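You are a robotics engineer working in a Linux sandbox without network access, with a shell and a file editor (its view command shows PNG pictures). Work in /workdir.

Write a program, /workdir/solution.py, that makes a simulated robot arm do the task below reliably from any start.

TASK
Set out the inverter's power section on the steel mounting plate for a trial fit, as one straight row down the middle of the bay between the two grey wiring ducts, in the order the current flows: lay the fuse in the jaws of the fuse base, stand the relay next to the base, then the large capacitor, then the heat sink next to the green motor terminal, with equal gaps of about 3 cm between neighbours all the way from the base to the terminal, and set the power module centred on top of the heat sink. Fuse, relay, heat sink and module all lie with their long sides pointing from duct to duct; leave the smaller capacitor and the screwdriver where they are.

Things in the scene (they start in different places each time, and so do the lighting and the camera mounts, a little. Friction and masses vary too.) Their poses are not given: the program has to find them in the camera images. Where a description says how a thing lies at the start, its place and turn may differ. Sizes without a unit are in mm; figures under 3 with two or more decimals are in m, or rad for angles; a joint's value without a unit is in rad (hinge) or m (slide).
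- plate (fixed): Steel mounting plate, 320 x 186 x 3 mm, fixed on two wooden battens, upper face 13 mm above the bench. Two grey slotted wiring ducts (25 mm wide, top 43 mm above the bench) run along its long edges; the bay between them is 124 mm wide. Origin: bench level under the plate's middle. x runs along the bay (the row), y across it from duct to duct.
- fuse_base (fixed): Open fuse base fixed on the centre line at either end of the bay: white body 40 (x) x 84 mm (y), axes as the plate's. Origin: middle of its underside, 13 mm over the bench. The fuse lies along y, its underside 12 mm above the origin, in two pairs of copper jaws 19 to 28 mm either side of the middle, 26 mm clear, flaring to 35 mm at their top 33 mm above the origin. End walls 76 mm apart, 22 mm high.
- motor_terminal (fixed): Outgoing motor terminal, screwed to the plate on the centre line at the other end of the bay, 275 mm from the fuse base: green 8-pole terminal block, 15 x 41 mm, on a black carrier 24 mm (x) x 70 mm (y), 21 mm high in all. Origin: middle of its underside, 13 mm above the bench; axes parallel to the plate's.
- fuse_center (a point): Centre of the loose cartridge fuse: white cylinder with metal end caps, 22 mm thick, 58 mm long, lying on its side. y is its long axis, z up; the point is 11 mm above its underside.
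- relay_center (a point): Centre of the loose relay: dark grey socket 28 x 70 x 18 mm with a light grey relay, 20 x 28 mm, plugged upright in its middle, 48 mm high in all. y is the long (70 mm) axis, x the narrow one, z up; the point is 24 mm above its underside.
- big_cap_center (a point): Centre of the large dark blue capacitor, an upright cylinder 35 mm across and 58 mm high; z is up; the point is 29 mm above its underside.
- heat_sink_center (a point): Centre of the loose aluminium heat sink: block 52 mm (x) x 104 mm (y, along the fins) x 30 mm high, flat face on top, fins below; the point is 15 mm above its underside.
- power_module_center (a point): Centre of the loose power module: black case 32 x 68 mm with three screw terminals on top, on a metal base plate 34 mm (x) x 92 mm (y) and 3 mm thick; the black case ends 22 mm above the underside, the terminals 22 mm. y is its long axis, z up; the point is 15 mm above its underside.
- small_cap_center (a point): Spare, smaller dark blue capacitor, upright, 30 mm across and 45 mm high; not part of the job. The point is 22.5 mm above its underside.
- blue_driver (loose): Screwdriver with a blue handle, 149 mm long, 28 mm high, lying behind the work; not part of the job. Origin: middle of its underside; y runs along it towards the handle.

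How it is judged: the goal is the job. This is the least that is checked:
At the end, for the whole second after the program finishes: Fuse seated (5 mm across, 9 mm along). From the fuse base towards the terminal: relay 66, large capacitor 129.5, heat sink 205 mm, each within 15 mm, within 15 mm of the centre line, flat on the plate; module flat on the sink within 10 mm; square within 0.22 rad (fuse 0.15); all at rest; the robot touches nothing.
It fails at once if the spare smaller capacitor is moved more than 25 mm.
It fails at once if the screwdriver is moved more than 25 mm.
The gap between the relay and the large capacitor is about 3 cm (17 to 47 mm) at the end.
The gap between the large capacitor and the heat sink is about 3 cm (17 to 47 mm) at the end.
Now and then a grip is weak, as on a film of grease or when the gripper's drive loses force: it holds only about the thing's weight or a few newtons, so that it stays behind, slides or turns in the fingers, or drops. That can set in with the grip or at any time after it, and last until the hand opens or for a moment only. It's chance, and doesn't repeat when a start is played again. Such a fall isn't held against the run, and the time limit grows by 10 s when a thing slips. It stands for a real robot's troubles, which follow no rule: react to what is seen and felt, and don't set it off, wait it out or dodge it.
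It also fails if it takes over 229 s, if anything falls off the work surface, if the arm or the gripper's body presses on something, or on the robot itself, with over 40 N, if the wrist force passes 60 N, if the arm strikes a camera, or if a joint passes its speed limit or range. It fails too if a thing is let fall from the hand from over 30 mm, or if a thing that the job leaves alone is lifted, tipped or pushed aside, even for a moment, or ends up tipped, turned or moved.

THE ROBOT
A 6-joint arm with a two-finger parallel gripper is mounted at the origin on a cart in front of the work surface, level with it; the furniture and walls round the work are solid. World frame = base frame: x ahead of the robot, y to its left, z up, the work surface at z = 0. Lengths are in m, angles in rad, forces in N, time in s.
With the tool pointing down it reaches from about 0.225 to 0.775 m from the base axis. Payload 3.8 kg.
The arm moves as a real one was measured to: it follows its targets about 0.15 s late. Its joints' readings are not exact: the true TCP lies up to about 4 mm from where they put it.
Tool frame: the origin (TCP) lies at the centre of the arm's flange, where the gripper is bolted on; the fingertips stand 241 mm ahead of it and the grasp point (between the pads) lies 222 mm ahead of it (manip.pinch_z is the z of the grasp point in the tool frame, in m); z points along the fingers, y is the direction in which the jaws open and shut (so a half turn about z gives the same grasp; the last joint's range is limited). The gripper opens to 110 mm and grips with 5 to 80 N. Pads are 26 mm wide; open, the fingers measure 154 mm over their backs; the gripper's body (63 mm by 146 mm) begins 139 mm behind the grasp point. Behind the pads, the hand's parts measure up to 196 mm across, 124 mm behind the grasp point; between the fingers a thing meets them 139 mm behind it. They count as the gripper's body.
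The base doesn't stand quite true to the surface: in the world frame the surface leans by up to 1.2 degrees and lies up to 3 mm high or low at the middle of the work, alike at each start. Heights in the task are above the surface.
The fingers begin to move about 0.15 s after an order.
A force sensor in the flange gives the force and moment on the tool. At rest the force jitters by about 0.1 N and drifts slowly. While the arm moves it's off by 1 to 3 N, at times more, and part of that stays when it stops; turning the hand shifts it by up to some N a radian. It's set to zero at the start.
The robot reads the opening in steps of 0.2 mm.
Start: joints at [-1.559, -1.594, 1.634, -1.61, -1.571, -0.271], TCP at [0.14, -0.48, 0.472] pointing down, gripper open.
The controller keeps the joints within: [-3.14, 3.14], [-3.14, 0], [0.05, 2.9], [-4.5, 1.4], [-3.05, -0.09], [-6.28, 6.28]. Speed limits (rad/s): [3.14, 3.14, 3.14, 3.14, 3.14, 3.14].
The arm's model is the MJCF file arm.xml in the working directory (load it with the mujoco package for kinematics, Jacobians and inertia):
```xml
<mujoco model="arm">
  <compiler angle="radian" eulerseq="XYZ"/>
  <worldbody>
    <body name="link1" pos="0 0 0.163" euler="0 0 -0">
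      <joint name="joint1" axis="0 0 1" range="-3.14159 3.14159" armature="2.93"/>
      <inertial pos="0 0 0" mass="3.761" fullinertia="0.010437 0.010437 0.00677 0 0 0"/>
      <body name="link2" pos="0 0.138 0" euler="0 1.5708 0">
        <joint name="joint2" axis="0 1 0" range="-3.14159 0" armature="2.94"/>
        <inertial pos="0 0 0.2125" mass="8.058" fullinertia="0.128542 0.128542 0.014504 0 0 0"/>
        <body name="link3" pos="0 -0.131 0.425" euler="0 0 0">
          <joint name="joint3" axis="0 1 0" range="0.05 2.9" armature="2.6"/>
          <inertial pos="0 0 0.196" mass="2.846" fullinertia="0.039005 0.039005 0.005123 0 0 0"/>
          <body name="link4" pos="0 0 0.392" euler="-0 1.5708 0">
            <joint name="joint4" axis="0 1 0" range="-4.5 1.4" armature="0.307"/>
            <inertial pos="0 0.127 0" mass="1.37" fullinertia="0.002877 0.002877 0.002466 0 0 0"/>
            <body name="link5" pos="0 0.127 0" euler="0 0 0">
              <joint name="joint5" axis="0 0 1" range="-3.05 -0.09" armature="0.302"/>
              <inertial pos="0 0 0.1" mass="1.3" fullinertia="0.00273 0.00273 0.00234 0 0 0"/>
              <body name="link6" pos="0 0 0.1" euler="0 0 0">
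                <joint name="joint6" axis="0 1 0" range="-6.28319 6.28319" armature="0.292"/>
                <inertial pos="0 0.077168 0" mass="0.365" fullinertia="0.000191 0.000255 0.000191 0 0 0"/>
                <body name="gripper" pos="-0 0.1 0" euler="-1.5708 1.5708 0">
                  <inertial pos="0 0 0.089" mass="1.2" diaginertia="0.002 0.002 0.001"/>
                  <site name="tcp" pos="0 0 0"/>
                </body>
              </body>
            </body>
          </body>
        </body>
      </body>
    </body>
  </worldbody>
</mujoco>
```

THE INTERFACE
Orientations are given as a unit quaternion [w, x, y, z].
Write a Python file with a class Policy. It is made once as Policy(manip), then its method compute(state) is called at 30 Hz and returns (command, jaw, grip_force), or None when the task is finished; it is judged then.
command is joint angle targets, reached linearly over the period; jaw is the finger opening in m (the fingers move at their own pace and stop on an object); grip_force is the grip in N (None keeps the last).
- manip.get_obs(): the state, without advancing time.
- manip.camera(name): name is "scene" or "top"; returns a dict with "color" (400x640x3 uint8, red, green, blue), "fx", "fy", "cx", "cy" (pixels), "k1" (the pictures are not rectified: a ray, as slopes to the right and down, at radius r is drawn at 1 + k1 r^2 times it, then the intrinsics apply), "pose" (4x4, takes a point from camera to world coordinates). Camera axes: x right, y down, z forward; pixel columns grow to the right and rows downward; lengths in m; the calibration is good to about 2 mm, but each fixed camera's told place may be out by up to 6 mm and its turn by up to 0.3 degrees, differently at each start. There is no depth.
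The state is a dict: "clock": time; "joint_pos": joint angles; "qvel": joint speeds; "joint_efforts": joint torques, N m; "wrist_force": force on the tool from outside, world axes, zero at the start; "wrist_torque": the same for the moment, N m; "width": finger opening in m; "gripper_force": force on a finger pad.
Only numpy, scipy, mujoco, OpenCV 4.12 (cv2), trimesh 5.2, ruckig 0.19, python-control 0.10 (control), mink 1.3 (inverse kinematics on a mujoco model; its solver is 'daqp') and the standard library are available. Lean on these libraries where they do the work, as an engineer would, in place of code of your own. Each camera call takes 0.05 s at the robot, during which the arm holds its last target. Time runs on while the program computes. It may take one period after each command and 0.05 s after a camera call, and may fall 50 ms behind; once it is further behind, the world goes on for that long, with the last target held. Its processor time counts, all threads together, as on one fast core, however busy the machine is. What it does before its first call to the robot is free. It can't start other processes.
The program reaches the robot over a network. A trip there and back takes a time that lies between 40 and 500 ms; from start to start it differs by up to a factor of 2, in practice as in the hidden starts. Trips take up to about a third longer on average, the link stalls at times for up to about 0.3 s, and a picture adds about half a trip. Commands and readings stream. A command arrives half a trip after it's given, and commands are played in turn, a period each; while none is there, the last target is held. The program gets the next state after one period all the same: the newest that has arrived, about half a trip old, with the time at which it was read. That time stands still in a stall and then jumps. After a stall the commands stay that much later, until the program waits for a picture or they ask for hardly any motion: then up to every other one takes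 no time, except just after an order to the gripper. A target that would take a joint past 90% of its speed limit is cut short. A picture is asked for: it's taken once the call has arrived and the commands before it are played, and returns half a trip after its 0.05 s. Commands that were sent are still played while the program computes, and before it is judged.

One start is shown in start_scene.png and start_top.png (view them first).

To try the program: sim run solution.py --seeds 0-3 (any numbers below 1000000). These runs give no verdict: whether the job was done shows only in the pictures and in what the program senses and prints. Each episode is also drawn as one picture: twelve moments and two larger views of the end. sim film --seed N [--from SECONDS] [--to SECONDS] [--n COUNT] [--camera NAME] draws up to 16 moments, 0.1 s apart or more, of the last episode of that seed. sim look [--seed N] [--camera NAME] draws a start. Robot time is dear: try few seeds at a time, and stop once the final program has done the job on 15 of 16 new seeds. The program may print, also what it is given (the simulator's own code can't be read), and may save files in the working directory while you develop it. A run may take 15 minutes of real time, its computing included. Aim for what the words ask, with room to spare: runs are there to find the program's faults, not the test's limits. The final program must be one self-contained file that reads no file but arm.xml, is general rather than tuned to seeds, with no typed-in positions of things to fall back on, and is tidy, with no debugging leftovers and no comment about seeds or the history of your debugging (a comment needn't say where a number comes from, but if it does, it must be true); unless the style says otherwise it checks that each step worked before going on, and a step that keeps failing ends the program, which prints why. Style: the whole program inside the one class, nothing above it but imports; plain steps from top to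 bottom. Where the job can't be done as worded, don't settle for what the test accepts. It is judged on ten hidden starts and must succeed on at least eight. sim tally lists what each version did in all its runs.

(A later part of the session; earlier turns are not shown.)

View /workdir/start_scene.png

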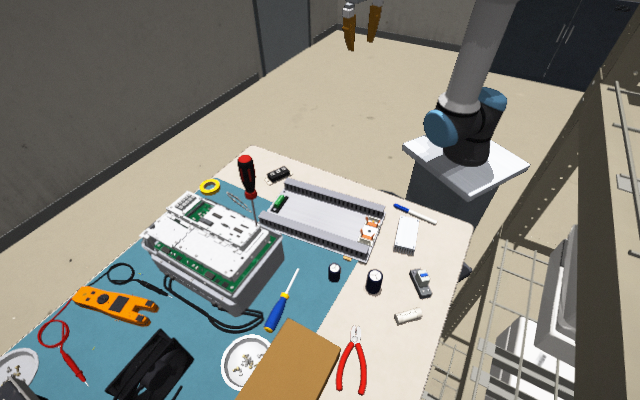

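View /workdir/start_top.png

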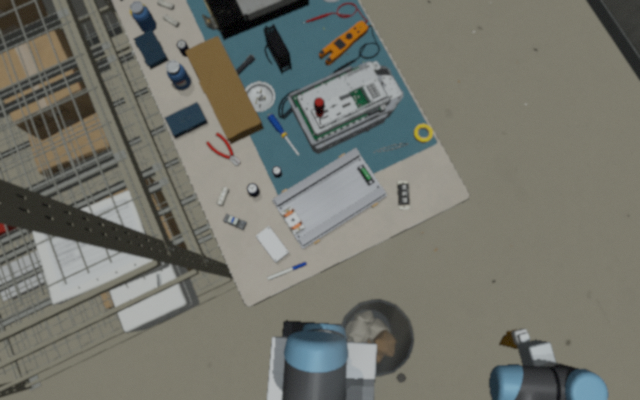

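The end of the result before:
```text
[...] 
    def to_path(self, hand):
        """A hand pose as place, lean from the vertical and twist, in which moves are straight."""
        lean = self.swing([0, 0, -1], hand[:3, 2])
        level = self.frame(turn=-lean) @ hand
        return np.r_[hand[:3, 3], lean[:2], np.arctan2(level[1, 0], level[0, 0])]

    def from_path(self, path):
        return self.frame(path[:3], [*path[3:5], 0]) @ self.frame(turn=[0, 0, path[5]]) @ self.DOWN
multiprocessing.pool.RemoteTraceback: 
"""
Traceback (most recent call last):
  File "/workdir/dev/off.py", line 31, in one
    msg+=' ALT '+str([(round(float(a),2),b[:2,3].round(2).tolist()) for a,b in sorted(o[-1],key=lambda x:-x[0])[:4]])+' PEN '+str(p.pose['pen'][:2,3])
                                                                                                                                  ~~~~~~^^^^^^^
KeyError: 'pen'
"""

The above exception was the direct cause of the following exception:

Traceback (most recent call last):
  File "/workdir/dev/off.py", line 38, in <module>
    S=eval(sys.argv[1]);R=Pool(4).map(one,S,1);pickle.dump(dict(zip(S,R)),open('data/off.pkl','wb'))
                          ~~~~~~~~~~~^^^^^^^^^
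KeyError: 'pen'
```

```bash
cd /workdir; PYTHONPATH=dev python - <<'E'
from ed import *
meth('foreground','''
    def foreground(self, name):
        """Both views with the background, and other parts as last seen, painted over in the bench's colour."""
        cams = []
        for cam in self.cams.values():
            taken = self.outline(cam, [other for other in self.holds if other != name and other in self.pose], 3)
            known = np.where(taken[..., None], self.earlier[cam["name"]]["image"], cam["empty"])
            new = abs(cam["image"] - known).max(-1) > 0.06
            cams.append({**cam, "new": new, "image": np.where(new[..., None], cam["image"], np.float32(1))})
        return cams
''')
rep('''                poses.append(pose)
''','''                change = pose - self.pose[name]
                if np.linalg.norm(change[:3, 3]) > 0.03 or np.linalg.norm(change[:3, 2]) > 0.3:
                    poses.append(pose)
''')
rep('''        for x, y, _ in sorted(spots, key=lambda spot: np.linalg.norm(spot - self.pose[name][:3, 3])):
''','''        spots.sort(key=lambda spot: (self.leeway([spot])[0] < 0.12, np.linalg.norm(spot - self.pose[name][:3, 3])))
        for x, y, _ in spots:
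''')
rep('''        self.cams = {}
        self.pose = {}
''','''        self.cams, self.earlier = {}, {}                       # the latest pictures, and the ones before
        self.pose, self.start = {}, {}                         # where things are, and where they were at first
''')
rep("self.state = self.q = self.hand = None","self.state = self.q = self.hand = self.home = None")
rep('''        for self.q in np.linspace(self.q, q, periods + 1)[1:]:
''','''        for target in np.linspace(self.q, q, periods + 1)[1:]:
            self.q = target
''')
rep('''    def command(self, hand):
''','''    def command(self, hand):
        """Send the arm to a nearby hand pose, over several periods if a joint would be too fast."""
''')
rep("push / 15000)","push / self.STIFFNESS)")
rep("    GRIP = 15.0\n","    GRIP = 15.0\n    STIFFNESS = 15000            # of the fingertips against a hard surface, N/m\n")
rep("+' PEN '+str(p.pose['pen'][:2,3])","",'dev/off.py')
E
python dev/off.py "range(180)" | sort -n > data/off.txt; python dev/sum.py | grep -A1 minscore | cut -c1-150; grep -v ALT data/off.txt; python dev/t8.py | grep -v lean; python dev/drop.py "range(100,200)" | sort -n > data/drop.txt; grep BAD data/drop.txt | cut -c1-200; wc -l data/drop.txt
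cp solution.py dev/solution_hooks.py
PYTHONPATH=dev python - <<'E'
from ed import *
rep("        return places\n","")
rep('''        self.misses = misfit(x)
        if np.median(abs(self.misses[18:])) > 3:''','''        if np.median(abs(misfit(x)[18:])) > 3:''')
rep('''        def misfit(x):
''','''        def misfit(x):
            """Adopts x: two camera mounts, the bench plane, the wrist cap's offset, the landmarks' shifts."""
''')
E
sed -n '425,$p' solution.py
```

```text
fuse 180 minscore 0.48 
  margin [(52, 0.7, 0.58, 0.77, 2.0), (67, 0.77, 0.64, 0.9, 3.0), (106, 0.48, 0.31, 0.7, 4.0), (24, 0.67, 0.48, 0.79, 1.0), (154, 0.56, 0.37, 0.73, 5.
--
rela 180 minscore 0.4 
  margin [(117, 0.4, 0.2, 0.66, 1.0), (111, 0.5, 0.28, 0.78, 2.0), (123, 0.51, 0.24, 0.85, 2.0), (134, 0.66, 0.38, 0.83, 3.0), (162, 0.47, 0.16, 0.69,
--
capa 180 minscore 0.69 
  margin [(29, 0.73, 0.46, 0.65, 2.0), (111, 0.7, 0.43, 0.73, 1.0), (117, 0.69, 0.38, 0.57, 1.0), (23, 0.78, 0.46, 0.73, 1.0), (162, 0.74, 0.41, 0.6, 
--
spar 179 minscore 0.7 
  margin [(78, 0.78, 0.49, -0.99, 0.0), (146, 0.72, 0.42, -0.99, 0.0), (21, 0.75, 0.44, -0.99, 0.0), (5, 0.78, 0.45, -0.98, 0.0), (31, 0.76, 0.43, -0.
--
sink 180 minscore 0.72 
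  margin [(112, 0.99, 0.61, 0.95, 2.0), (1, 0.84, 0.45, 0.95, 2.0), (129, 0.98, 0.59, 0.94, 2.0), (149, 0.99, 0.58, 0.96, 3.0), (87, 0.82, 0.4, 0.97, 
--
modu 180 minscore 0.61 
  margin [(34, 0.7, 0.45, 0.69, 1.0), (3, 0.77, 0.48, 0.76, 2.0), (93, 0.78, 0.49, 0.73, 1.0), (151, 0.63, 0.33, 0.62, 1.0), (27, 0.91, 0.61, 0.78, 0.
--
pen 179 minscore 0.61 
  margin [(130, 0.8, 0.8, -0.98, 0.0), (171, 0.76, 0.76, -0.83, 0.0), (95, 0.82, 0.81, -0.98, 0.0), (15, 0.78, 0.77, -0.98, 0.0), (22, 0.8, 0.78, -0.9
[ 0.055  0.43  -0.524] [0.737 0.726 0.68 ] [0.055 0.058 0.06  0.06  0.061 0.061 0.061 0.062 0.062 0.062 0.063 0.063 0.064 0.064 0.064 0.065 0.065 0.065 0.066 0.067]
100 fuse up [0. 0. 1.] z 24 | err 278.9 mm 90 deg q 0.79 t 3.2 BADSEE| fus>home(0.1s)
102 fuse up [-0. -0.  1.] z 24 | err 419.1 mm 67 deg q 1.00 t 4.0 BADSEE| fus>home(0.1s)
107 relay up [ 0.   -0.81 -0.58] z 38 | err 9.9 mm 35 deg q 0.69 t 5.7 BADSEE| sin>home(0.1s) mod>home(0.2s) BADPLAN there is no room to move the relay
120 fuse up [0. 0. 1.] z 24 | err 350.4 mm 23 deg q 0.71 t 3.6 BADSEE| fus>home(0.1s)
122 fuse up [0. 0. 1.] z 24 | err 406.4 mm 88 deg q 0.75 t 3.6 BADSEE| fus>home(0.1s)
123 fuse up [0. 0. 1.] z 24 | err 439.4 mm 87 deg q 0.72 t 3.6 BADSEE| sin>home(0.1s) cap>home(0.4s) mod>home(0.2s) fus>home(0.2s)
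140 fuse up [ 0. -0.  1.] z 24 | err 286.6 mm 90 deg q 0.76 t 3.9 BADSEE| fus>home(0.1s)
149 sink up [0.01 0.   1.  ] z 36 | err 27.7 mm 3 deg q 0.82 t 11.1 BADSEE| sin>home(0.1s)
160 fuse up [ 0. -0.  1.] z 24 | err 287.5 mm 90 deg q 0.81 t 2.5 BADSEE| fus>home(0.1s)
161 fuse up [0. 0. 1.] z 11 | err 625.7 mm 89 deg q 0.83 t 2.5 BADSEE| fus>home(0.0s)
162 fuse up [-0.  0.  1.] z 24 | err 250.9 mm 90 deg q 0.59 t 3.6 BADSEE| rel>home(0.1s) cap>home(0.8s) fus>up(0.2s) fus>home(0.0s)
163 fuse up [ 0. -0.  1.] z 24 | err 326.6 mm 83 deg q 0.78 t 3.4 BADSEE| fus>home(0.1s)
182 fuse up [-0.  0.  1.] z 24 | err 355.8 mm 90 deg q 0.67 t 3.9 BADSEE| fus>home(0.1s)
190 relay up [-0.  0. -1.] z 37 | err 0.1 mm 0 deg q 0.99 t 6.7 | cap>home(1.0s) BADPLAN there is no room to move the relay
100 data/drop.txt
    def from_path(self, path):
        return self.frame(path[:3], [*path[3:5], 0]) @ self.frame(turn=[0, 0, path[5]]) @ self.DOWN

    # ------------------------------------------------------------------ looking

    def look(self):
        """Draw the arm back to where it started, out of view, and take both pictures."""
        yield from self.travel(self.home, 0.11)
        for _ in range(6):
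            yield
        self.earlier = self.cams
        self.cams = {name: {**self.earlier.get(name, {}), **self.picture(name)} for name in self.BLUR}

    def picture(self, name):
        """A camera's picture, with the colours scaled so that the bare bench is 1."""
        cam = dict(self.manip.camera(name), name=name)
        cam["told"] = cam["pose"]
        self.aim(cam)
        if name in self.cams:
            cam["white"] = self.cams[name]["white"]
        else:
            colours = self.sample(cam, cam["color"], self.work_area(0.01, 0)).astype(np.float32)
            ranked = colours[np.argsort(colours.sum(1))]
            cam["white"] = np.median(ranked[int(0.55 * len(ranked)):int(0.8 * len(ranked))], axis=0)
        cam["image"] = cam["color"] / cam["white"]

        # A red and black tool handle stands up in front of the work; nothing behind it can be seen.
        r, g, b = cv2.split(cam["image"])
        red = cv2.erode(((r - g > 0.15) & (g - b < 0.15 * (r - g))).astype(np.uint8), np.ones((5, 1)))
        handle = cv2.morphologyEx(cv2.dilate(red, np.ones((9, 9))), cv2.MORPH_CLOSE, np.ones((31, 1)))
        cam["blind"] = (handle > 0) & (name == "scene")
        return cam

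    def aim(self, cam):
        cam["pose"] = np.linalg.solve(self.bench, cam["told"] @ self.mount[cam["name"]])

    def work_area(self, step, height):
        x, y = np.mgrid[0:self.REACH[1]:step, -self.REACH[1]:self.REACH[1]:step].reshape(2, -1)
        ahead = (np.hypot(x, y) > self.REACH[0]) & (np.hypot(x, y) < self.REACH[1]) & (abs(y) < x)
        return np.c_[x, y, np.full_like(x, height)][ahead]

    def find_plate(self):
        top, shape = self.cams["top"], self.shape["plate"]
        spots, turns = self.work_area(0.004, 0), self.turns(72)
        score = self.match(top, shape, turns, spots, tile=9)
        i, j = np.unravel_index(score.argmax(), score.shape)
        if score[i, j] < 0.3:
            raise RuntimeError("the mounting plate is not to be seen")
        pose = self.frame(spots[i]) @ turns[j]

        # The fuse base and the terminal tell which way round it lies, and just where the row runs.
        ends = []
        for way in pose, pose @ self.frame(turn=[0, 0, np.pi]):
            found = [self.match_near([top], self.shape[name], place, 0.03) for name, place in self.fixtures(way)]
            ends.append((sum(score for score, _ in found), [place for _, place in found]))
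        self.span_plate(*max(ends, key=lambda end: end[0])[1])

    def fixtures(self, plate):
        return [(name, plate @ self.frame([x, 0, self.PLATE_TOP]))
                for name, x in (("base", self.BASE_X), ("terminal", self.TERMINAL_X))]

    def span_plate(self, base, terminal):
        middle, way = (base + terminal)[:2, 3] / 2, (terminal - base)[:2, 3]
        self.pose["plate"] = self.frame([*middle, 0], [0, 0, np.arctan2(way[1], way[0])])

    def find_part(self, name):
        """Find a part standing on the bench, clear of the things already found."""
        shape, others = self.shape[name], self.others(name)
        turns = self.turns(32)[:{"capacitor": 1, "spare": 1, "pen": 32}.get(name, 16)]
        spots = self.work_area(0.003, self.drop(name))
        for other, pose in others:
            local = self.apply(np.linalg.inv(pose), spots)
            spots = spots[np.any(abs(local[:, :2]) > self.corners(other).max(0)[:2] + 0.015, axis=1)]
        score = self.match(self.cams["top"], shape, turns, spots)

        # A true match looks unlike bare bench, lit or in shadow, but has bare bench round it.
        cams = [{**cam, "empty": cam["image"].mean(-1, keepdims=True).clip(0.55, 1.0).repeat(3, -1)}
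                for cam in self.cams.values()]
        bare = abs(cams[0]["image"] - cams[0]["empty"]).max(-1) < 0.06
        ring = 0.05 * np.array([turn[:3, 0] for turn in self.turns(24)])
        places = []
        for _ in range(14):
            i, j = np.unravel_index(score.argmax(), score.shape)
            score[np.linalg.norm(spots - spots[i], axis=1) < 0.025] = -1
            match, pose = self.match_near(cams, shape, self.frame(spots[i]) @ turns[j], 0.008, (-0.12, 0, 0.12))
            if self.distance(self.apply(pose, 0.8 * self.skin[name]), others) > 0:
                clutter = 1 - self.sample(cams[0], bare, pose[:3, 3] + ring).mean() if name != "spare" else 0
                places.append((match + 0.2 * (self.evidence(name, pose, cams)[1] - clutter), pose))
        score, pose = max(places, key=lambda place: place[0], default=(0, None))
        if score > (0.3 if name in self.holds else 0.55):
            self.pose[name] = pose
        elif name in self.holds:
            raise RuntimeError(f"the {name} is not to be seen")

    def sight_hand(self):
        """Note where the top camera sees the wrist's blue cap, and the scene camera the shut fingertips."""
        tips = self.felt_hand() @ self.DOWN
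        top, scene = self.picture("top"), self.picture("scene")

        cap = self.apply(tips, [0, 0, self.WRIST_CAP])
        alike = abs(top["image"] / (self.sample(top, top["image"], cap) + 1e-3) - 1).max(-1) < 0.16
        alike = cv2.morphologyEx(alike.astype(np.uint8), cv2.MORPH_OPEN, np.ones((5, 5)))
        _, labels, stats, centres = cv2.connectedComponentsWithStats(alike)
        blob = self.sample(top, labels, cap)
        across = stats[blob, 2:4] * np.linalg.norm(cap - top["pose"][:3, 3]) / top["fx"]
        if np.all(abs(across - 0.066) < 0.012):
            self.hand_sights.append(("top", self.apply(self.bench, cap), centres[blob]))

        shape = self.shape["fingers"]
        red, green, blue = cv2.split(scene["image"])
        brown = (blue < 0.76 * green) & (0.66 * red < green) & (green < red)
        plain = np.where(brown[..., None], shape[0]["colour"], 1).astype(np.float32)
        score, seen = self.match_near([{**scene, "image": plain}], shape, tips, 0.02)
        if score > 0.4:
            seen = self.fit([scene], shape, seen, (0, 1))
            self.hand_sights.append(("scene", (self.bench @ tips)[:3, 3], self.project(scene, seen[:3, 3])))

    def calibrate(self, parts):
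        """Adjust camera mounts and bench plane to the hand's sightings, the touches and the landmarks."""
        if {name for name, _, _ in self.hand_sights} != set(self.cams):
            raise RuntimeError("a camera does not see the hand")
        things = self.fixtures(self.pose["plate"]) + [(name, self.pose[name]) for name in parts]
        points, pixels = [], []
        for name, pose in things:
            shape = self.shape[name]
            middle = self.corners(shape).mean(0)
            points.append(self.apply(pose, middle))
            for cam in self.cams.values():
                seen = self.match_near([cam], shape, pose, 0.004 if parts else 0.024)[1]
                seen = self.fit([cam], shape, seen, (0, 1, 5), self.others(name))
                pixels.append(self.project(cam, self.apply(seen, middle)))
        points, pixels = np.array(points), np.reshape(pixels, (-1, 2, 2))
        spread = np.r_[np.tile([0.0035] * 3 + [0.0025] * 3, 2), 0.01, 0.015, 0.015, [0.002] * 3]

        def misfit(x):
            """Adopts x: two camera mounts, the bench plane, the wrist cap's offset, the landmarks' shifts."""
            value = x[:18] * spread
            self.bench = self.frame([0, 0, value[12]], [*value[13:15], 0])
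            marks = points + np.c_[x[18:].reshape(-1, 2) * 0.003, np.zeros(len(points))]
            to_bench, misses = np.linalg.inv(self.bench), []
            for k, (name, cam) in enumerate(self.cams.items()):
                self.mount[name] = self.frame(*value[6 * k:6 * k + 6].reshape(2, 3))
                self.aim(cam)
                misses.append((self.project(cam, marks) - pixels[:, k]).ravel() / 0.25)
            for name, point, pixel in self.hand_sights:
                point = self.apply(to_bench, point + value[15:18] * (name == "top"))
                misses.append((self.project(self.cams[name], point) - pixel) / 0.25)
            misses.append(self.apply(to_bench, self.touches)[:, 2] / 0.00015)
            return np.concatenate([x[:18], *misses])

        x = least_squares(misfit, np.zeros(18 + 2 * len(points)), loss="soft_l1", f_scale=2).x
        x = least_squares(misfit, x, loss="cauchy", f_scale=2.5).x
        if np.median(abs(misfit(x)[18:])) > 3:
            raise RuntimeError("the cameras and the arm do not agree")
        placed = {}
        for (name, pose), shift in zip(things, x[18:].reshape(-1, 2) * 0.003):
            pose = self.frame([*shift, 0]) @ pose
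            placed[name] = self.fit(self.cams.values(), self.shape[name], pose, (0, 1, 5), self.others(name))
        self.span_plate(placed.pop("base"), placed.pop("terminal"))
        self.pose.update(placed)

    def remember_background(self):
        """Keep for each camera a picture of the bench and plate without the loose parts."""
        for cam in self.cams.values():
            covered = self.outline(cam, self.holds, 7)
            if "empty" not in cam:
                cam["empty"] = cv2.inpaint(cam["color"], covered, 3, cv2.INPAINT_TELEA) / cam["white"]
            cam["empty"] = np.where(covered[..., None], cam["empty"], cam["image"])

    def follow_parts(self, moved, expected):
        """Find the part just handled, and any other whose picture has changed."""
        for cam in self.cams.values():
            bare = (abs(cam["image"] - 1).max(-1) < 0.05).astype(np.uint8)
            bare = cv2.morphologyEx(bare, cv2.MORPH_OPEN, np.ones((5, 5)))
            cam["empty"] = np.where(bare[..., None], cam["image"], cam["empty"])
        self.pose[moved] = expected
        lost = {}
        for name in [moved] + [name for name in self.holds if name != moved and self.looks_changed(name)]:
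            guess = self.pose[name]
            nearby = self.match_near(self.foreground(name), self.shape[name], guess, 0.012, (-0.2, 0, 0.2))[1]
            quality, pose = self.best_fit(name, [guess, nearby], None if name == moved else guess)
            self.pose[name] = pose
            if quality < 0.5 or np.linalg.norm((pose - guess)[:3, 3]) > 0.008 or abs(pose - guess)[2, :3].max() > 0.05:
                lost[name] = pose
        for name in lost:
            del self.pose[name]
        for name, pose in lost.items():
            quality, self.pose[name] = self.best_fit(name, [pose] + self.fallen_poses(name), pose)
            if quality < 0.15:
                raise RuntimeError(f"the {name} is nowhere to be seen")
        self.remember_background()

    def looks_changed(self, name):
        top = self.cams["top"]
        changed = abs(top["image"] - self.earlier["top"]["image"]).max(-1) > 0.08
        return changed[self.outline(top, [name], 3) > 0].mean() > 0.08

    def foreground(self, name):
        """Both views with the background, and other parts as last seen, painted over in the bench's colour."""
        cams = []
        for cam in self.cams.values():
            taken = self.outline(cam, [other for other in self.holds if other != name and other in self.pose], 3)
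            known = np.where(taken[..., None], self.earlier[cam["name"]]["image"], cam["empty"])
            new = abs(cam["image"] - known).max(-1) > 0.06
            cams.append({**cam, "new": new, "image": np.where(new[..., None], cam["image"], np.float32(1))})
        return cams

    def fallen_poses(self, name):
        """Likely poses of a part that may lie anywhere, any way up."""
        top, scene = self.foreground(name)
        blobs = cv2.morphologyEx(top["new"].astype(np.uint8), cv2.MORPH_CLOSE, np.ones((5, 5)))
        blobs = cv2.morphologyEx(blobs, cv2.MORPH_OPEN, np.ones((3, 3)))
        spots = np.vstack([self.work_area(0.003, z) for z in np.arange(0.011, 0.085, 0.004)])
< truncated lines 250-398 >
...over, faces = self.draw(cam, shape, pose, window)
            behind = (1 - cover.sum(-1, keepdims=True)) * empty
            tints, up = self.tints(shape, pose, faces)
            basis = (cover[..., None, :] * tints.T * seen[..., None]).reshape(-1, len(up))
            light = np.linalg.solve(basis.T @ basis + 0.1 * np.eye(len(up)), basis.T @ (image - behind).ravel() + 0.1)
            shade = np.clip(1.2 * np.median(empty), 0.55, 1)
            light = light.clip(shade * (0.45 + 0.35 * up), 1.7 - 0.4 * up)
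            colours = np.minimum(tints * light[:, None], 255 / cam["white"])
            drawn = cover @ colours + behind
            without, within, contrast = (
                (seen[..., 0] * np.log1p(((a - b) ** 2).mean(-1) / 0.1 ** 2)).sum()
                for a, b in ((image, empty), (image, drawn), (drawn, empty)))
            gain, possible = gain + without - within, possible + contrast
        return gain, gain / possible

    def view(self, cam, shape, pose, others):
        """The window round a shape, and which of its pixels no other known thing hides."""
        window = self.window(cam, self.apply(pose, self.corners(shape)), 6)
        near = cv2.erode(self.depth(cam, [(shape, pose)], window), np.ones((5, 5)))
        hidden = cam["blind"][window] | (near < 9) & (self.depth(cam, others, window) < near - 0.004)
        return window, 1 - cv2.dilate(hidden.astype(np.float32), np.ones((3, 3)))[..., None]

    # ------------------------------------------------------------------ drawing shapes

    def draw(self, cam, shape, pose, window, faces=None):
        """The share of each pixel that each visible face covers, and the list of those faces."""
        if faces is None:
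            eye = np.linalg.solve(pose, cam["pose"][:, 3])
            order = sorted(range(len(shape)), key=lambda i: -abs(eye[2] - shape[i]["points"][:, 2].max()))
            faces = [(i, np.flatnonzero(shape[i]["planes"] @ eye > 0)) for i in order]
        rows, cols = window
        size = cols.stop - cols.start, rows.stop - rows.start
        cover = np.zeros((size[1], size[0], sum(len(shown) for _, shown in faces)), np.float32)
        k = 0
        for i, shown in faces:
            uv = self.project(cam, self.apply(pose, shape[i]["points"])) - [cols.start, rows.start]
            (u0, v0), (u1, v1) = np.clip([uv.min(0) - 1, uv.max(0) + 2], 0, size).astype(int)
            u, v = np.arange(u0, u1), np.arange(v0, v1)[:, None]
            patch, first = cover[v0:v1, u0:u1], k
            for j in shown:
                ring = shape[i]["faces"][j]
                edges = uv[ring[1:] + ring[:1]] - uv[ring]
                au, av, eu, ev = np.c_[uv[ring], edges / (np.hypot(*edges.T)[:, None] + 1e-9)].T[..., None, None]
                inside = ((u - au) * ev + 0.5 - (v - av) * eu).clip(0, 1)
                half = len(ring) // 2   # opposite edges are paired, so that slivers stay faint
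                patch[..., k] = np.maximum(inside[:half] + inside[half:] - 1, 0).prod(0)
                k += 1
            patch[..., :first] *= 1 - np.minimum(patch[..., first:k].sum(-1, keepdims=True), 1)
        return self.blur(cover, self.BLUR[cam["name"]]), faces

    def tints(self, shape, pose, faces):
        """Expected colour of each face, and how far it faces upward."""
        colours = np.vstack([np.tile(shape[i]["colour"], (len(shown), 1)) for i, shown in faces])
        up = np.concatenate([shape[i]["planes"][shown, :3] @ pose[2, :3] for i, shown in faces]).clip(0, 1)
        return (colours * (0.55 + 0.45 * up[:, None])).astype(np.float32), up

    def depth(self, cam, things, window):
        """Depth of the nearest of the things at each pixel, or 9 where there is none."""
        v, u = np.mgrid[window]
        slope = np.dstack([(u - cam["cx"]) / cam["fx"], (v - cam["cy"]) / cam["fy"]])
        slope /= 1 + cam["k1"] * (slope ** 2).sum(-1, keepdims=True)
        rays = np.dstack([slope, np.ones(u.shape)]).reshape(-1, 3).T
        depth = np.full(u.size, 9.0)
        for shape, pose in things:
            eye = np.linalg.solve(pose, cam["pose"])
            for solid in shape:
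                uv = self.project(cam, self.apply(pose, solid["points"]))
                if np.any(uv.max(0) < [u[0, 0], v[0, 0]]) or np.any(uv.min(0) > [u[-1, -1], v[-1, -1]]):
                    continue
                along = solid["planes"][:, :3] @ eye[:3, :3] @ rays + 1e-12
                t = -(solid["planes"] @ eye[:, 3:]) / along
                enter, leave = np.where(along < 0, t, 0).max(0), np.where(along > 0, t, 9).min(0)
                depth = np.where(enter < leave, np.minimum(enter, depth), depth)
        return depth.reshape(u.shape)

    def outline(self, cam, names, grow):
        """Mask of the pixels that these parts cover, grown by a square of that many pixels."""
        mask = np.zeros(cam["color"].shape[:2], np.uint8)
        for name in names:
            for solid in self.shape[name]:
                uv = self.project(cam, self.apply(self.pose[name], solid["points"]))
                cv2.fillConvexPoly(mask, cv2.convexHull(np.rint(uv).astype(np.int32)), 1)
        return cv2.dilate(mask, np.ones((grow, grow)))

    def window(self, cam, points, margin):
        uv, size = self.project(cam, points), np.array(cam["color"].shape[1::-1])
        u0, v0 = np.clip(uv.min(0) - margin, 0, size - 2).astype(int)
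        u1, v1 = np.clip(uv.max(0) + margin + 1, 2, size).astype(int)
        return np.s_[v0:v1, u0:u1]

    def sample(self, cam, image, points):
        u, v = np.rint(self.project(cam, points)).astype(int).clip(0, np.array(image.shape[1::-1]) - 1).T
        return image[v, u]

    @staticmethod
    def project(cam, points):
        local = (points - cam["pose"][:3, 3]) @ cam["pose"][:3, :3]
        slope = local[..., :2] / local[..., 2:]
        slope = slope * (1 + cam["k1"] * (slope ** 2).sum(-1, keepdims=True))
        return slope * [cam["fx"], cam["fy"]] + [cam["cx"], cam["cy"]]

    @staticmethod
    def blur(image, sigma):
        size = 2 * int(np.ceil(2.5 * sigma)) + 1
        return cv2.GaussianBlur(image, (size, size), sigma).reshape(image.shape)

    # ------------------------------------------------------------------ shapes

    def build_shapes(self):
        """A shape is a list of convex solids. Colours are relative to the bare bench."""
        box, can = self.box, self.can
        white, copper, navy, grey = (1.26, 1.29, 1.33), (1.2, 0.72, 0.45), (0.13, 0.15, 0.24), (0.73, 0.78, 0.86)
        angles = (np.arange(12) + 0.5) * np.pi / 6
        rim = 11.39 * np.c_[np.cos(angles), np.zeros(12), np.sin(angles)]
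        square = np.array([[1, 1, 0], [-1, 1, 0], [-1, -1, 0], [1, -1, 0]])

        def base(x, z):
            return ([box(40, 84, z, z + 8, white, x), box(5, 5, z + 8, z + 8.5, 0.45, x)]
                    + [box(27, 4, z + 8, z + 22, white, x, y) for y in (-40, 40)]
                    + [box(28, 9, z + 8, z + 12, copper, x, y) for y in (-23.5, 23.5)]
                    + [box(2, 9, z + low, z + high, copper, x + side * out, y) for y in (-23.5, 23.5)
                       for side in (-1, 1) for low, high, out in ((12, 26, 14), (26, 33, 16.5))])

        def terminal(x, z):
            return ([box(24, 70, z, z + 4, 0.22, x), box(12, 40, z + 4, z + 20, (0.35, 0.85, 0.5), x - 0.5)]
                    + [box(6, 6, z + 4, z + 6, 1.1, x, y) for y in (-28, 28)])

        self.ducts = [box(306, 25, 13, 43, grey, 0, y) for y in (-74.5, 74.5)]
        self.shape = {
            "plate": [box(320, 186, 0, 13, (1.06, 1.1, 1.2))] + self.ducts
            + base(1000 * self.BASE_X, 13) + terminal(1000 * self.TERMINAL_X, 13),
            "base": base(0, 0),
            "terminal": terminal(0, 0),
            "fuse": [self.solid(rim - [0, 29, 0], rim + [0, 29, 0], (1.12, 1.16, 1.18))],
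            "pen": [self.solid(0.5 * rim + [0, a, 0], 0.5 * rim + [0, b, 0], colour)
                    for a, b, colour in ((-63, 19, (1.45, 1.5, 1.57)), (19, 63, (0.2, 0.33, 0.95)))],
            "relay": [box(28, 70, -24, -6, (0.55, 0.57, 0.62)), box(20, 28, -6, 23.5, (1.1, 1.17, 1.2)),
                      box(16, 8, 23.5, 24, (0.3, 0.55, 1.25))],
            "capacitor": [can(35, -29, 28.8, navy), can(28, 28.8, 29, white)],
            "spare": [can(30, -22.5, 22.3, navy), can(24, 22.3, 22.5, white)],
            "sink": [box(52, 104, -15, -14, 0.7), box(52, 104, -14, 15, (1.15, 1.2, 1.28))],
            "module": [box(34, 92, -15, -12, 1.2), box(32, 68, -12, 6.5, 0.26)]
            + [box(14, 14, 6.5, 7, 1.1, 0, y) for y in (-21, 0, 21)],
            "fingers": [self.solid(square * [13, 1.5, 0], square * [13, 9, 0] + [0, 0, 16], (0.6, 0.45, 0.18))],
        }
        self.skin = {name: np.vstack([self.surface(solid) for solid in shape]) for name, shape in self.shape.items()}

        # Ways to hold a part: rotation vector that takes the part's y axis to the jaws' direction, width,
        # height of the held point over the part's centre, how far the fingertips pass it, and a penalty.
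        on_x, on_y, on_z = (0, 0, np.pi / 2), (0, 0, 0), (np.pi / 2, 0, 0)
        self.holds = {
            "fuse": [(on_x, 0.022, 0, 0.007, 0), (on_x, 0.022, 0, 0.003, 4), (on_y, 0.058, 0, 0.006, 5)],
            "relay": [(on_x, 0.020, 0.009, 0.011, 0), (on_y, 0.028, 0.009, 0.010, 0.3), (on_y, 0.028, 0.011, 0.001, 3),
                      (on_x, 0.028, -0.012, 0.005, 4), (on_y, 0.070, -0.012, 0.002, 4)],
            "capacitor": [((0, 0, turn), 0.035, *rest) for turn in np.arange(6) * np.pi / 6
                          for rest in ((0.008, 0.008, 0), (0.003, 0.006, 3))] + [(on_z, 0.058, 0, 0.006, 5)],
            "sink": [(on_x, 0.052, 0, 0.008, 0), (on_x, 0.052, 0, 0, 4), (on_y, 0.104, 0, 0.004, 6)],
            "module": [(on_x, 0.032, -0.003, 0.007, 0), (on_y, 0.068, -0.003, 0.005, 3),
                       (on_x, 0.032, -0.003, 0, 5), (on_y, 0.068, 0, -0.001, 6)],
        }

        finger = [square * [13, half, 0] + [0, half, -z] for z, half in ((0, 2), (40, 11.5), (85, 20), (145, 22))]
        self.finger_points = np.vstack([self.surface(self.solid(a, b, 1)) for a, b in itertools.pairwise(finger)])
        self.body_points = box(63, 146, -241, -158, 1)["points"]

    def build_physics(self, moving):
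        """A MuJoCo model in which one part is free and all other things can be put anywhere."""
        spec, kind = mujoco.MjSpec(), mujoco.mjtGeom
        spec.default.geom.solref = [0.005, 1]
        spec.worldbody.add_geom(type=kind.mjGEOM_PLANE, size=[2, 2, 1])
        for name, shape in self.shape.items():
            body = spec.worldbody.add_body(name=name, mocap=name != moving, pos=[0, 0, -1])
            if name == moving:
                body.add_freejoint()
            for solid in shape:
                points = solid["points"]
                lower, upper = points.reshape(2, -1, 3).mean(1)
                if len(points) == 8:
                    body.add_geom(type=kind.mjGEOM_BOX, pos=points.mean(0), size=np.ptp(points, axis=0) / 2)
                else:
                    radius = -solid["planes"][2] @ [*lower, 1]
                    body.add_geom(type=kind.mjGEOM_CYLINDER, fromto=[*lower, *upper], size=[radius, 0, 0])
        return spec.compile()

    def box(self, sx, sy, z0, z1, colour, x=0, y=0):
        ring = np.array([[1, 1, 0], [-1, 1, 0], [-1, -1, 0], [1, -1, 0]]) * [sx / 2, sy / 2, 0]
        return self.solid(ring + [x, y, z0], ring + [x, y, z1], colour)

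    def can(self, across, z0, z1, colour):
        angles = np.arange(12) * np.pi / 6
        ring = np.c_[np.cos(angles), np.sin(angles), np.zeros(12)] * across * 0.51
        return self.solid(ring + [0, 0, z0], ring + [0, 0, z1], colour)

    @staticmethod
    def solid(lower, upper, colour):
        """The convex solid between two rings of points."""
        n, points, planes = len(lower), np.vstack([lower, upper]) / 1000, []
        faces = [list(range(n)), list(range(n, 2 * n))] + [[i, (i + 1) % n, (i + 1) % n + n, i + n] for i in range(n)]
        for face in faces:
            a, b, c = points[face[:3]]
            normal = np.cross(b - a, c - b)
            normal /= np.linalg.norm(normal)
            if normal @ (a - points.mean(0)) < 0:
                normal = -normal
                face.reverse()
            planes.append([*normal, -normal @ a])
        return {"points": points, "faces": faces, "planes": np.array(planes), "colour": np.ones(3) * colour}

    @staticmethod
    def surface(solid):
        """Points at most 7 mm apart on a solid's side faces."""
        points = []
        for a, b, c, d in solid["points"][solid["faces"][2:]]:
            m, n = (2 + int(np.linalg.norm(edge) / 0.007) for edge in (b - a, d - a))
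            points.append(np.linspace(np.linspace(a, b, m), np.linspace(d, c, m), n).reshape(-1, 3))
        return np.unique(np.vstack(points).round(6), axis=0)

    # ------------------------------------------------------------------ geometry

    def others(self, name):
        """Shape and pose of each known thing but this one."""
        things = {other: (self.shape[other], pose) for other, pose in self.pose.items() if other != name}
        if name in ("base", "terminal"):
            things["plate"] = self.ducts, self.pose["plate"]
        return list(things.values())

    def distance(self, points, things):
        """A lower bound on the distance from the points to the things; negative inside them."""
        least = np.inf
        for shape, pose in things:
            local = np.linalg.inv(pose) @ np.c_[points, np.ones(len(points))].T
            least = min(least, *((solid["planes"] @ local).max(0).min() for solid in shape))
        return least

    def drop(self, name, pose=np.eye(4)):
        """How far a part, turned as in the pose, reaches below its centre."""
        return -(self.corners(self.shape[name]) @ pose[2, :3]).min()

    def turns(self, count):
        return [self.frame(turn=[0, 0, 2 * np.pi * k / count]) for k in range(count)]

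    def nudge(self, pose, step):
        """Shift a pose and turn it about its own origin, both along the bench's axes."""
        moved = self.frame(pose[:3, 3] + step[:3], step[3:])
        moved[:3, :3] = moved[:3, :3] @ pose[:3, :3]
        return moved

    @staticmethod
    def corners(shape):
        return np.vstack([solid["points"] for solid in shape])

    @staticmethod
    def swing(a, b):
        """Rotation vector of the shortest turn from one unit vector to another."""
        axis = np.cross(a, b)
        sine = np.linalg.norm(axis)
        return axis * np.arctan2(sine, np.dot(a, b)) / (sine + 1e-12)

    @staticmethod
    def frame(place=(0, 0, 0), turn=(0, 0, 0)):
        pose = np.eye(4)
        pose[:3, :3] = cv2.Rodrigues(np.array(turn, float))[0]
        pose[:3, 3] = place
        return pose

    @staticmethod
    def apply(pose, points):
        return np.asarray(points) @ pose[:3, :3].T + pose[:3, 3]
```

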